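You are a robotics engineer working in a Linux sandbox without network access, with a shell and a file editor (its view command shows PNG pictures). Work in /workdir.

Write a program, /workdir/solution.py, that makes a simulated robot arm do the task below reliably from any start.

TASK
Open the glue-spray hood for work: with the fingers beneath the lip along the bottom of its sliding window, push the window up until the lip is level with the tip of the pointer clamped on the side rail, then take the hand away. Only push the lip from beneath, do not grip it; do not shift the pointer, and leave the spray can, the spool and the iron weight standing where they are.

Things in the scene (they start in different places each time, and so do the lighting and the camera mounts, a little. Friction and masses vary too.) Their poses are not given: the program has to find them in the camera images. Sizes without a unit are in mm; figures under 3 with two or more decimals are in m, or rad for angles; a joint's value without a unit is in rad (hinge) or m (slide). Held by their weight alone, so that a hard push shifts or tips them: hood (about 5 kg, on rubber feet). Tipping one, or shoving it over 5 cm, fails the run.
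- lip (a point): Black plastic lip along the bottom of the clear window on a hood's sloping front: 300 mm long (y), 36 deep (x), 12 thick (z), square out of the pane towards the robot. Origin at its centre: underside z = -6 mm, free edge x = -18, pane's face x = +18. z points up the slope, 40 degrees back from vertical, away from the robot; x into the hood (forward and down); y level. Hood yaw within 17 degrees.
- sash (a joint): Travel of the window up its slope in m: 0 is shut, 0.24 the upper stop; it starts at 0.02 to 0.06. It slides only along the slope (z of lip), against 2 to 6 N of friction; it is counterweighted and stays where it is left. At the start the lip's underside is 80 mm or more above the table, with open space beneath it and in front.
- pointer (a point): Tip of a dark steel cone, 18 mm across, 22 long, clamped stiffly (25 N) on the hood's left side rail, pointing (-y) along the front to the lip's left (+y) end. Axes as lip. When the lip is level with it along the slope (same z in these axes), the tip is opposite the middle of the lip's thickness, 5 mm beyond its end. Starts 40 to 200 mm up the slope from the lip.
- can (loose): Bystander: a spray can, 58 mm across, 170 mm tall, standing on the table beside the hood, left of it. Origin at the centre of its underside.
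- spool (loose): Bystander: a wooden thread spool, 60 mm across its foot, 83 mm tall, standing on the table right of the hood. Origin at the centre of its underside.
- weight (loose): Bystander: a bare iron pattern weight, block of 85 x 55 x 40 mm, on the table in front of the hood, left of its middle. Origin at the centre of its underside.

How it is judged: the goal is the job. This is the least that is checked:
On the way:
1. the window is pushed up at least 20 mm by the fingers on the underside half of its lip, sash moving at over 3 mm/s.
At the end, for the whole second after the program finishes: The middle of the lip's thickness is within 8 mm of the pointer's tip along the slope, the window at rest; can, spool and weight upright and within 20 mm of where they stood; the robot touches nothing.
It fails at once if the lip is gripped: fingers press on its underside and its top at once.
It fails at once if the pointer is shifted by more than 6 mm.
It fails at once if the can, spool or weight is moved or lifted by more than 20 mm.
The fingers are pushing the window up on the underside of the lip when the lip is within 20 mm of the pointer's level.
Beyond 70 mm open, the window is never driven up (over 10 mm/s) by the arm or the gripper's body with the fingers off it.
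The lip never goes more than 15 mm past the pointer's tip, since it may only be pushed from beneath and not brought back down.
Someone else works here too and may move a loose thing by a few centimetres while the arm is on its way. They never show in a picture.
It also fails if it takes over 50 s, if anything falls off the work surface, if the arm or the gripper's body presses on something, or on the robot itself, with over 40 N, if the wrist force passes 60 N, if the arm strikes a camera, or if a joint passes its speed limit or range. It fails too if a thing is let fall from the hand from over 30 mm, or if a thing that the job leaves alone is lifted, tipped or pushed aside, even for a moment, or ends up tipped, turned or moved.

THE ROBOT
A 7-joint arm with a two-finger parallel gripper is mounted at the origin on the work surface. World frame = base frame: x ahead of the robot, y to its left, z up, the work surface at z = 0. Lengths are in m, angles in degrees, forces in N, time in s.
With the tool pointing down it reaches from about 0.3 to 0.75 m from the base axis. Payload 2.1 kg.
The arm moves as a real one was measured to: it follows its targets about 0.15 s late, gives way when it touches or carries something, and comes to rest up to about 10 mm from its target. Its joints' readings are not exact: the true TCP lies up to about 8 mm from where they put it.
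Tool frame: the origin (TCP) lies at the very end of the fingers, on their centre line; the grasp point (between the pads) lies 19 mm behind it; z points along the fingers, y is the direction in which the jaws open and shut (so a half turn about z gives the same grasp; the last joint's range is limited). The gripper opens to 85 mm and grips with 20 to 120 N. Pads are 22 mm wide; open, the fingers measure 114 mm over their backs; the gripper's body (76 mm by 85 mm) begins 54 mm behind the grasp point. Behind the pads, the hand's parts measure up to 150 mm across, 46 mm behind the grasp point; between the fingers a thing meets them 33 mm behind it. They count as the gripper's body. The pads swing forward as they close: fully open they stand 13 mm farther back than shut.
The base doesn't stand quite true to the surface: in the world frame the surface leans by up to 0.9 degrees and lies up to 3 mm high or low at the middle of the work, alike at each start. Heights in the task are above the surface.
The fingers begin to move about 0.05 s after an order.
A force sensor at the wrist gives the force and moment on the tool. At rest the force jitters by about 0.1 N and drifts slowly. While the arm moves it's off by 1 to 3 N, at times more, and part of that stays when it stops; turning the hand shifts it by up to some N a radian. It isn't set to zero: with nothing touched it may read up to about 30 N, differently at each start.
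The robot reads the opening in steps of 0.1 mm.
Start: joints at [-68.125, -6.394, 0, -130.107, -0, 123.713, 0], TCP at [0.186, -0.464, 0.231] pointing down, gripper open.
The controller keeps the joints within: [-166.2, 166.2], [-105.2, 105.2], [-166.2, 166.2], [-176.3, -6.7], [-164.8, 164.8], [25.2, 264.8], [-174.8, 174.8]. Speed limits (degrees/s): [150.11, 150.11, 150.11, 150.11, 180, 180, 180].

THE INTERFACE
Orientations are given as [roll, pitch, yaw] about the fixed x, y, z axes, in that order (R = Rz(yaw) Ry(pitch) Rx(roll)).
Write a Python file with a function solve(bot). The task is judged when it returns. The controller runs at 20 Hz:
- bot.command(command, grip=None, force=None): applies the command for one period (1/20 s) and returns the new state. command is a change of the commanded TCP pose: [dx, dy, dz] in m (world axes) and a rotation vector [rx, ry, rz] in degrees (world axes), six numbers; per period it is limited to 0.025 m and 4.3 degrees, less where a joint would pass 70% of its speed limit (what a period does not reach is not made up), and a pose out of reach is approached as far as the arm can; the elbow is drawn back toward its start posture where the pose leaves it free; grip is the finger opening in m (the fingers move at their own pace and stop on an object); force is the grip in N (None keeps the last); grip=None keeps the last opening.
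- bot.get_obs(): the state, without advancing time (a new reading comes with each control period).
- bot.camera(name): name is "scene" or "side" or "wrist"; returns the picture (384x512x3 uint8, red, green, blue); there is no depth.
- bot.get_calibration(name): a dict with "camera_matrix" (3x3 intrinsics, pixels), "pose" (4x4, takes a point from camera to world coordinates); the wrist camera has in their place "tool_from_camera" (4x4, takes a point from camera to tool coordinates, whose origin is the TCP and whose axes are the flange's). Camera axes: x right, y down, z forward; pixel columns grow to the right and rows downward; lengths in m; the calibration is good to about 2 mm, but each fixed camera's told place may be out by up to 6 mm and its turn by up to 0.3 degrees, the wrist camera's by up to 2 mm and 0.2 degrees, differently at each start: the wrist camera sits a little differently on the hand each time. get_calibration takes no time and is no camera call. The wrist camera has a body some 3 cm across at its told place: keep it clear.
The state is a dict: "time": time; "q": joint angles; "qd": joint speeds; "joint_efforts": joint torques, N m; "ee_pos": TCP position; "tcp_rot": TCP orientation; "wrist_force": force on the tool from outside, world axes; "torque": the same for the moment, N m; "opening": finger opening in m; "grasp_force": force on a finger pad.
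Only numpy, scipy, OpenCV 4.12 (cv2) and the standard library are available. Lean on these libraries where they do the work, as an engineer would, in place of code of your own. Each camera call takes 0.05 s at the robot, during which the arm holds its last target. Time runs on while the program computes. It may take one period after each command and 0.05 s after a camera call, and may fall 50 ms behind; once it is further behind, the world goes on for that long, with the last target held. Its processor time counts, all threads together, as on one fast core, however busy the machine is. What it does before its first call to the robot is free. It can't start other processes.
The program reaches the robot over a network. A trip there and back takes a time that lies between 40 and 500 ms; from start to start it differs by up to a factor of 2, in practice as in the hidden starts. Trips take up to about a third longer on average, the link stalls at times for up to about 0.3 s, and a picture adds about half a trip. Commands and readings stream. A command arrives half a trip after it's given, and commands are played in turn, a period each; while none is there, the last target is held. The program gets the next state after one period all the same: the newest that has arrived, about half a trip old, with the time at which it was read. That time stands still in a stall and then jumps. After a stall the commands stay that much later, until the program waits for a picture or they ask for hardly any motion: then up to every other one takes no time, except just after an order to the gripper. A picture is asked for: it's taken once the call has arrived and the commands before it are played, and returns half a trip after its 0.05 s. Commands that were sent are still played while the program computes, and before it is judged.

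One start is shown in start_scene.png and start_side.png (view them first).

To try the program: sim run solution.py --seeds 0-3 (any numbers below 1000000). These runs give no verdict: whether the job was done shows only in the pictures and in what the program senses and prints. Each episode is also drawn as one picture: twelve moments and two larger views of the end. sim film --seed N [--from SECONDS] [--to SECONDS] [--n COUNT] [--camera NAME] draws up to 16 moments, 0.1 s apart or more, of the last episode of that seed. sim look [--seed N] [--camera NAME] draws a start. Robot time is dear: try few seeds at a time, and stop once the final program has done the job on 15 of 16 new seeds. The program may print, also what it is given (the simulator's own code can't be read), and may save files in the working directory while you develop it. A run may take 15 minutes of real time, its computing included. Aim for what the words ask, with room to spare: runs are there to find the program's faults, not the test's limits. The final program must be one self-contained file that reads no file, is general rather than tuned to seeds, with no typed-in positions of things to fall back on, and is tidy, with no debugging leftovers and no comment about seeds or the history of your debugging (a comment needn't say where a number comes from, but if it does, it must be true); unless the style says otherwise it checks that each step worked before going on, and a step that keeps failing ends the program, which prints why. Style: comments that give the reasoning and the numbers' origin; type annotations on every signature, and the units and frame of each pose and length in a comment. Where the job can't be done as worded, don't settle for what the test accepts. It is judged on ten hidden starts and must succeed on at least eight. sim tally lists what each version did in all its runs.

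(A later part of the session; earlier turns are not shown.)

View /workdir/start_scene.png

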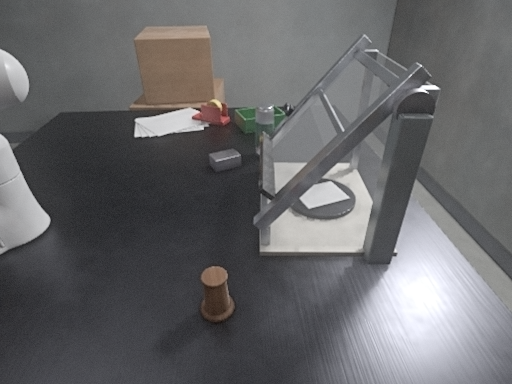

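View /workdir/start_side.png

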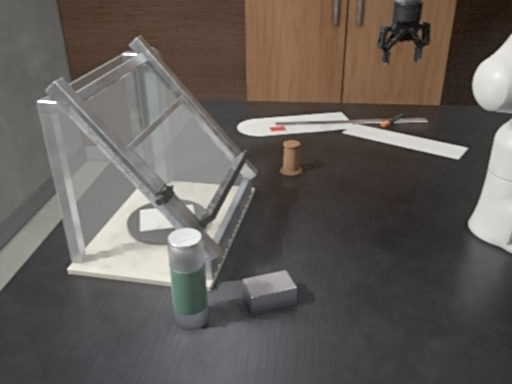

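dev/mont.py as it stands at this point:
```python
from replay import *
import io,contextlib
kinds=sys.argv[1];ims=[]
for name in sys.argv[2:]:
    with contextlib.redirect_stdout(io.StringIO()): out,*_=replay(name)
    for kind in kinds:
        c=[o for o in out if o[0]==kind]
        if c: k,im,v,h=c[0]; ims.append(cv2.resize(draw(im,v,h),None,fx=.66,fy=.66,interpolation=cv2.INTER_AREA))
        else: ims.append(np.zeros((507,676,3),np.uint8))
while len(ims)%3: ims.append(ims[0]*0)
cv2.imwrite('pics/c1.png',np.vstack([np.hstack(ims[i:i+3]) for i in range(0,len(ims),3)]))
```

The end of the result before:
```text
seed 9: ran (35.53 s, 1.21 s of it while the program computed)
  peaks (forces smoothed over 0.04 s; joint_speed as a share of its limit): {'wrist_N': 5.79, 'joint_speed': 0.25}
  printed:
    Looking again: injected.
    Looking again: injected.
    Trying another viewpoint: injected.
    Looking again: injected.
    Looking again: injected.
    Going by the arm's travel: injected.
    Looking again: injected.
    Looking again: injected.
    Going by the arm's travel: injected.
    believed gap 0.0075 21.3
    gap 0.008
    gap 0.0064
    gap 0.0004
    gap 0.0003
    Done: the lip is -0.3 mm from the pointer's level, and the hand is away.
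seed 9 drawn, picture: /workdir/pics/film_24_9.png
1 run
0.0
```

```bash
cd /workdir; sim run solution.py --seeds 100-107
```

```text
seed 100: ran (26.59 s, 1.11 s of it while the program computed)
  peaks (forces smoothed over 0.04 s; joint_speed as a share of its limit): {'wrist_N': 7.75, 'joint_speed': 0.31}
  printed:
    Done: the lip is -1.0 mm from the pointer's level, and the hand is away.
seed 101: ran (24.35 s, 1.16 s of it while the program computed)
  peaks (forces smoothed over 0.04 s; joint_speed as a share of its limit): {'wrist_N': 6.86, 'joint_speed': 0.28}
  printed:
    Done: the lip is +0.7 mm from the pointer's level, and the hand is away.
seed 102: ran (23.44 s, 0.96 s of it while the program computed)
  peaks (forces smoothed over 0.04 s; joint_speed as a share of its limit): {'wrist_N': 6.72, 'joint_speed': 0.27}
  printed:
    Done: the lip is +0.2 mm from the pointer's level, and the hand is away.
seed 103: ran (22.73 s, 1.05 s of it while the program computed)
  peaks (forces smoothed over 0.04 s; joint_speed as a share of its limit): {'wrist_N': 7.75, 'joint_speed': 0.35}
  printed:
    Done: the lip is +0.0 mm from the pointer's level, and the hand is away.
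seed 104: ran (28.44 s, 1.19 s of it while the program computed)
  peaks (forces smoothed over 0.04 s; joint_speed as a share of its limit): {'wrist_N': 7.46, 'joint_speed': 0.3}
  printed:
    Done: the lip is -0.7 mm from the pointer's level, and the hand is away.
seed 105: ran (26.2 s, 1.04 s of it while the program computed)
  peaks (forces smoothed over 0.04 s; joint_speed as a share of its limit): {'wrist_N': 6.66, 'joint_speed': 0.26}
  printed:
    Done: the lip is -2.3 mm from the pointer's level, and the hand is away.
seed 106: ran (21.17 s, 0.85 s of it while the program computed)
  peaks (forces smoothed over 0.04 s; joint_speed as a share of its limit): {'wrist_N': 6.17, 'joint_speed': 0.28}
  printed:
    Done: the lip is -0.4 mm from the pointer's level, and the hand is away.
seed 107: ran (21.41 s, 1.08 s of it while the program computed)
  peaks (forces smoothed over 0.04 s; joint_speed as a share of its limit): {'wrist_N': 4.46, 'joint_speed': 0.29}
  printed:
    Done: the lip is +0.1 mm from the pointer's level, and the hand is away.
seed 100 drawn, picture: /workdir/pics/film_32_100.png
seed 101 drawn, picture: /workdir/pics/film_32_101.png
seed 102 drawn, picture: /workdir/pics/film_32_102.png
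seed 103 drawn, picture: /workdir/pics/film_32_103.png
seed 104 drawn, picture: /workdir/pics/film_32_104.png
seed 105 drawn, picture: /workdir/pics/film_32_105.png
seed 106 drawn, picture: /workdir/pics/film_32_106.png
seed 107 drawn, picture: /workdir/pics/film_32_107.png
8 run
```

```bash
cd /workdir; cat > dev/ends.py <<'E'
import sys,glob,cv2,numpy as np
T=[]
for s in range(int(sys.argv[1]),int(sys.argv[2])+1):
    im=cv2.imread(sorted(glob.glob(f'pics/film_*_{s}.png'))[-1])
    w=cv2.resize((255*(im[825:955,350:530]/255.)**.7).astype(np.uint8),(623,450),interpolation=cv2.INTER_CUBIC);cv2.putText(w,str(s),(5,25),0,.8,(0,255,255),2)
    T.append(np.hstack([w,np.vstack([im[:225,:300],im[450:675,900:]])]))
cv2.imwrite('pics/c1.png',np.vstack([np.hstack(T[i:i+2]) for i in range(0,len(T),2)]))
E
python3 dev/ends.py 100 107
```

View /workdir/pics/c1.png

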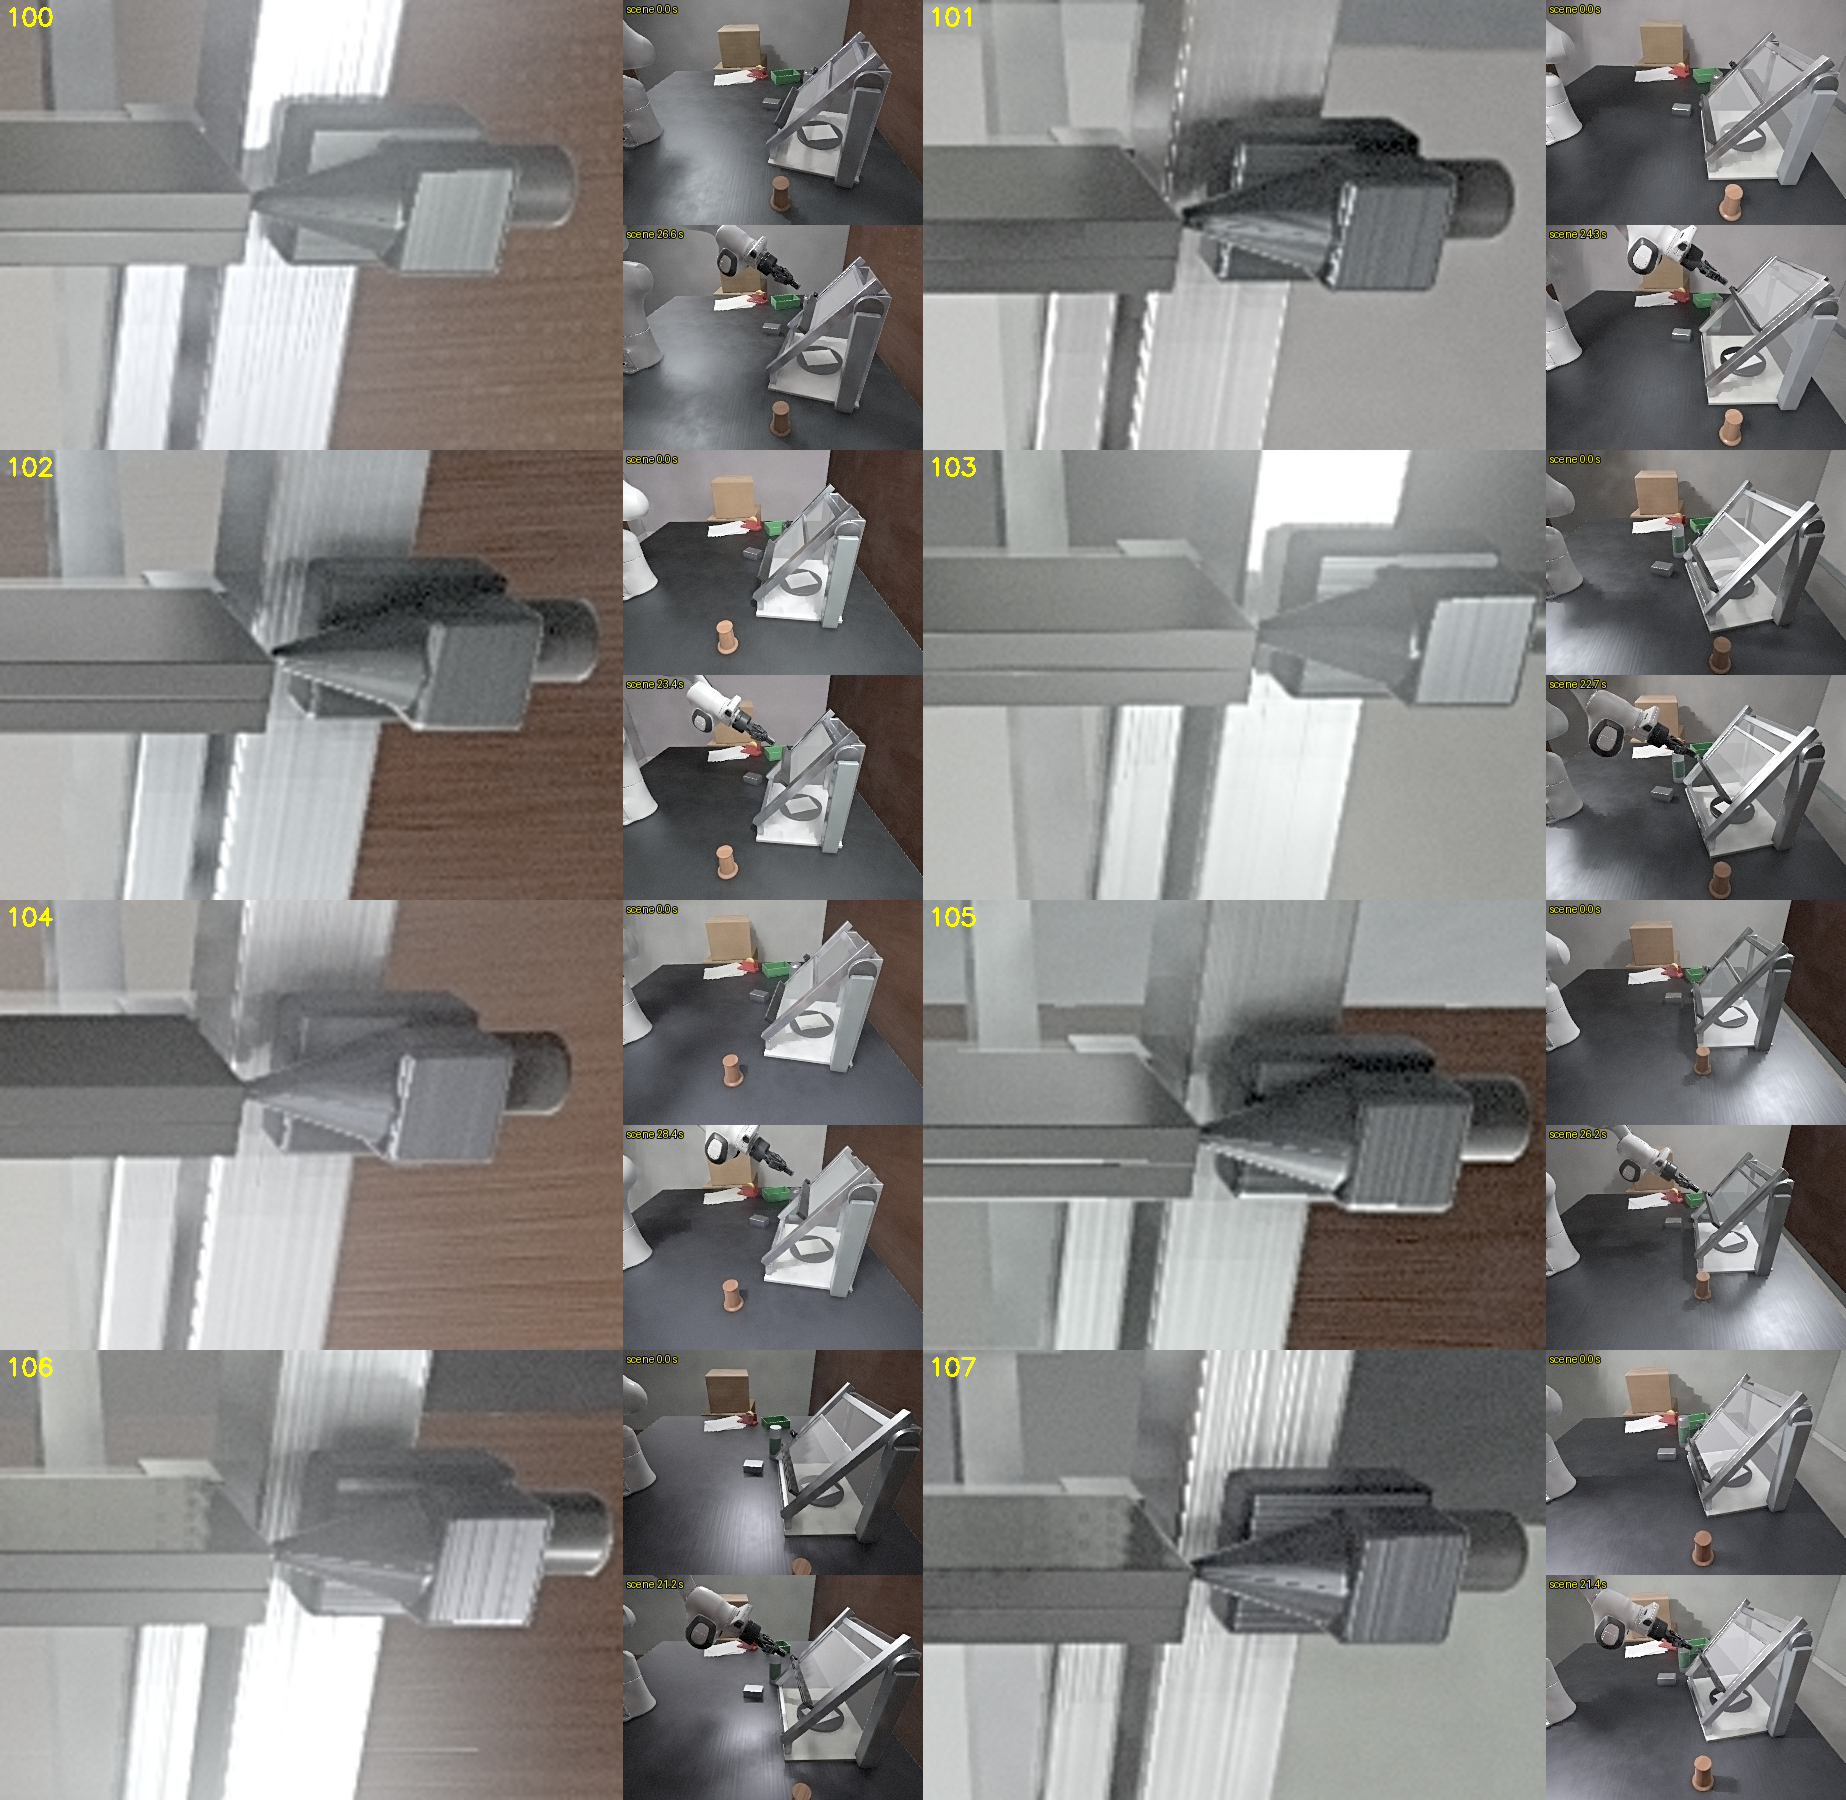

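```bash
cd /workdir; sim run solution.py --seeds 108-115 | grep -v drawn; python3 dev/ends.py 108 115; sim film --seed 108 --from 11 --to 22 --n 8 --camera side; sim tally
```

View /workdir/pics/c1.png

```text
seed 108: ran (23.42 s, 1.21 s of it while the program computed)
  peaks (forces smoothed over 0.04 s; joint_speed as a share of its limit): {'wrist_N': 6.33, 'joint_speed': 0.26}
  printed:
    Done: the lip is +1.3 mm from the pointer's level, and the hand is away.
seed 109: ran (27.61 s, 1.25 s of it while the program computed)
  peaks (forces smoothed over 0.04 s; joint_speed as a share of its limit): {'wrist_N': 5.98, 'joint_speed': 0.29}
  printed:
    Done: the lip is +0.3 mm from the pointer's level, and the hand is away.
seed 110: ran (25.07 s, 1.15 s of it while the program computed)
  peaks (forces smoothed over 0.04 s; joint_speed as a share of its limit): {'wrist_N': 7.12, 'joint_speed': 0.26}
  printed:
    Done: the lip is +0.7 mm from the pointer's level, and the hand is away.
seed 111: ran (24.52 s, 1.69 s of it while the program computed)
  peaks (forces smoothed over 0.04 s; joint_speed as a share of its limit): {'wrist_N': 6.35, 'joint_speed': 0.24}
  printed:
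    Looking again: the pointer does not show on the rail.
    Looking again: the pointer does not show on the rail.
    Trying another viewpoint: the pointer does not show on the rail.
    Done: the lip is -0.8 mm from the pointer's level, and the hand is away.
seed 112: ran (28.69 s, 1.16 s of it while the program computed)
  peaks (forces smoothed over 0.04 s; joint_speed as a share of its limit): {'wrist_N': 7.92, 'joint_speed': 0.39}
  printed:
    Done: the lip is -1.9 mm from the pointer's level, and the hand is away.
seed 113: ran (24.55 s, 0.92 s of it while the program computed)
  peaks (forces smoothed over 0.04 s; joint_speed as a share of its limit): {'wrist_N': 4.91, 'joint_speed': 0.29}
  printed:
    Done: the lip is -0.1 mm from the pointer's level, and the hand is away.
seed 114: ran (22.9 s, 0.92 s of it while the program computed)
  peaks (forces smoothed over 0.04 s; joint_speed as a share of its limit): {'wrist_N': 8.14, 'joint_speed': 0.29}
  printed:
    Done: the lip is +0.8 mm from the pointer's level, and the hand is away.
seed 115: ran (22.82 s, 1.0 s of it while the program computed)
  peaks (forces smoothed over 0.04 s; joint_speed as a share of its limit): {'wrist_N': 6.67, 'joint_speed': 0.29}
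  printed:
    Done: the lip is +0.4 mm from the pointer's level, and the hand is away.
8 run
picture: /workdir/pics/part_1_108.png
version 1, dev/grab.py: 1 runs, on seeds 1; peak wrist force 0 N, highest fall 0 mm, largest shift of a thing to be left alone 0 mm
version 2, dev/survey.py: 1 runs, on seeds 1; peak wrist force 3 N, highest fall 0 mm, largest shift of a thing to be left alone 0 mm
version 3, dev/grab.py: 12 runs, on seeds 2-13; peak wrist force 0 N, highest fall 0 mm, largest shift of a thing to be left alone 0 mm
version 4, dev/run.py: 1 runs, on seeds 1; peak wrist force 5 N, highest fall 0 mm, largest shift of a thing to be left alone 0 mm
version 5, dev/run.py: 4 runs, on seeds 2-5; peak wrist force 7 N, highest fall 0 mm, largest shift of a thing to be left alone 0 mm
version 6, dev/run.py: 4 runs, on seeds 4-5,7,12; peak wrist force 7 N, highest fall 0 mm, largest shift of a thing to be left alone 0 mm
version 7, dev/fault.py: 1 runs, on seeds 9; peak wrist force 6 N, highest fall 0 mm, largest shift of a thing to be left alone 0 mm
version 8, solution.py as it stands: 16 runs, on seeds 100-115; peak wrist force 8 N, highest fall 0 mm, largest shift of a thing to be left alone 0 mm
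```

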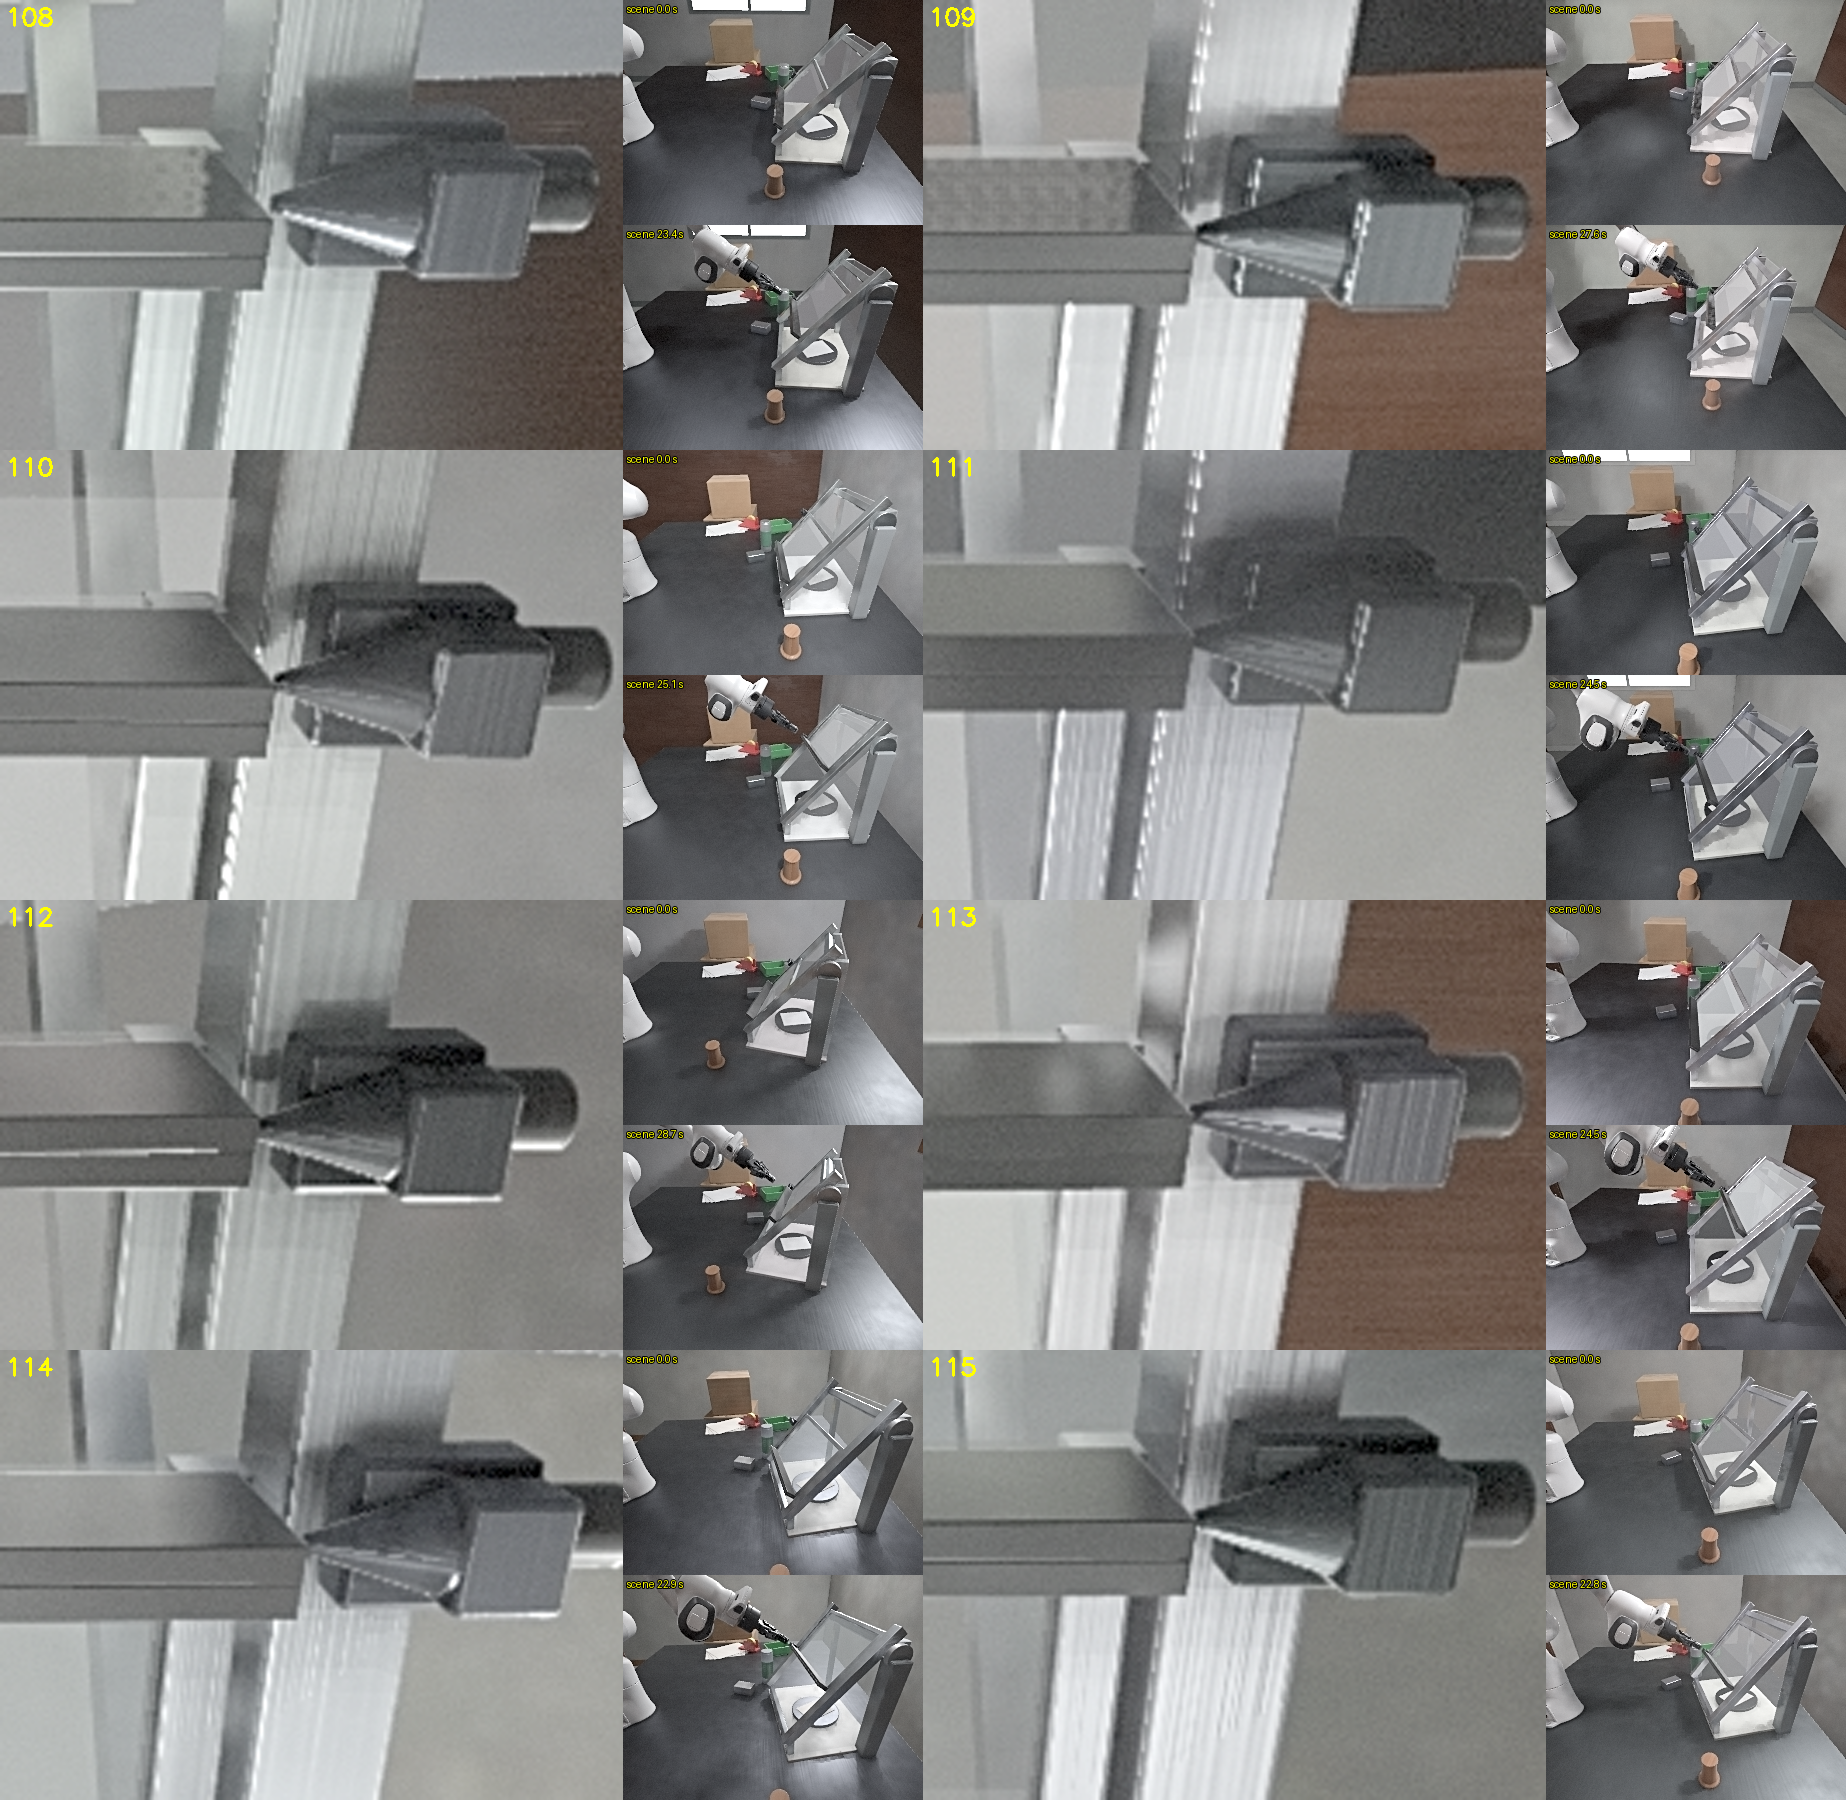

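View /workdir/pics/part_1_108.png

```bash
cd /workdir; grep -nE "seed|print\(|open\(" solution.py; wc -l solution.py
```

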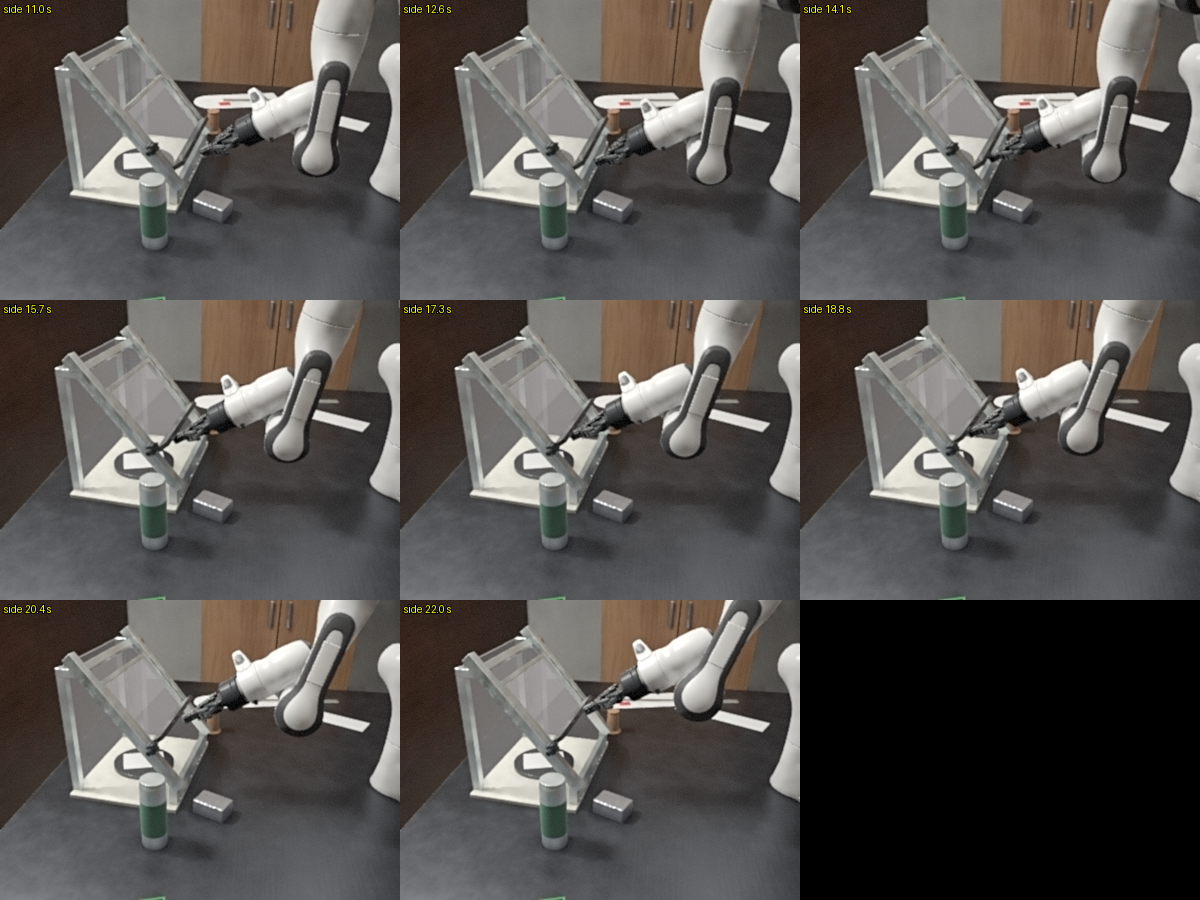

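```text
556:            print(f"Looking again: {failure}.")
589:        print(f"Trying another viewpoint: {failure}.")
637:            print(f"Going by the arm's travel: {failure}.")
685:        print(f"Stopped: {failure}.")
687:        print(f"Done: the lip is {-1000 * gap:+.1f} mm from the pointer's level, and the hand is away.")
687 solution.py
```

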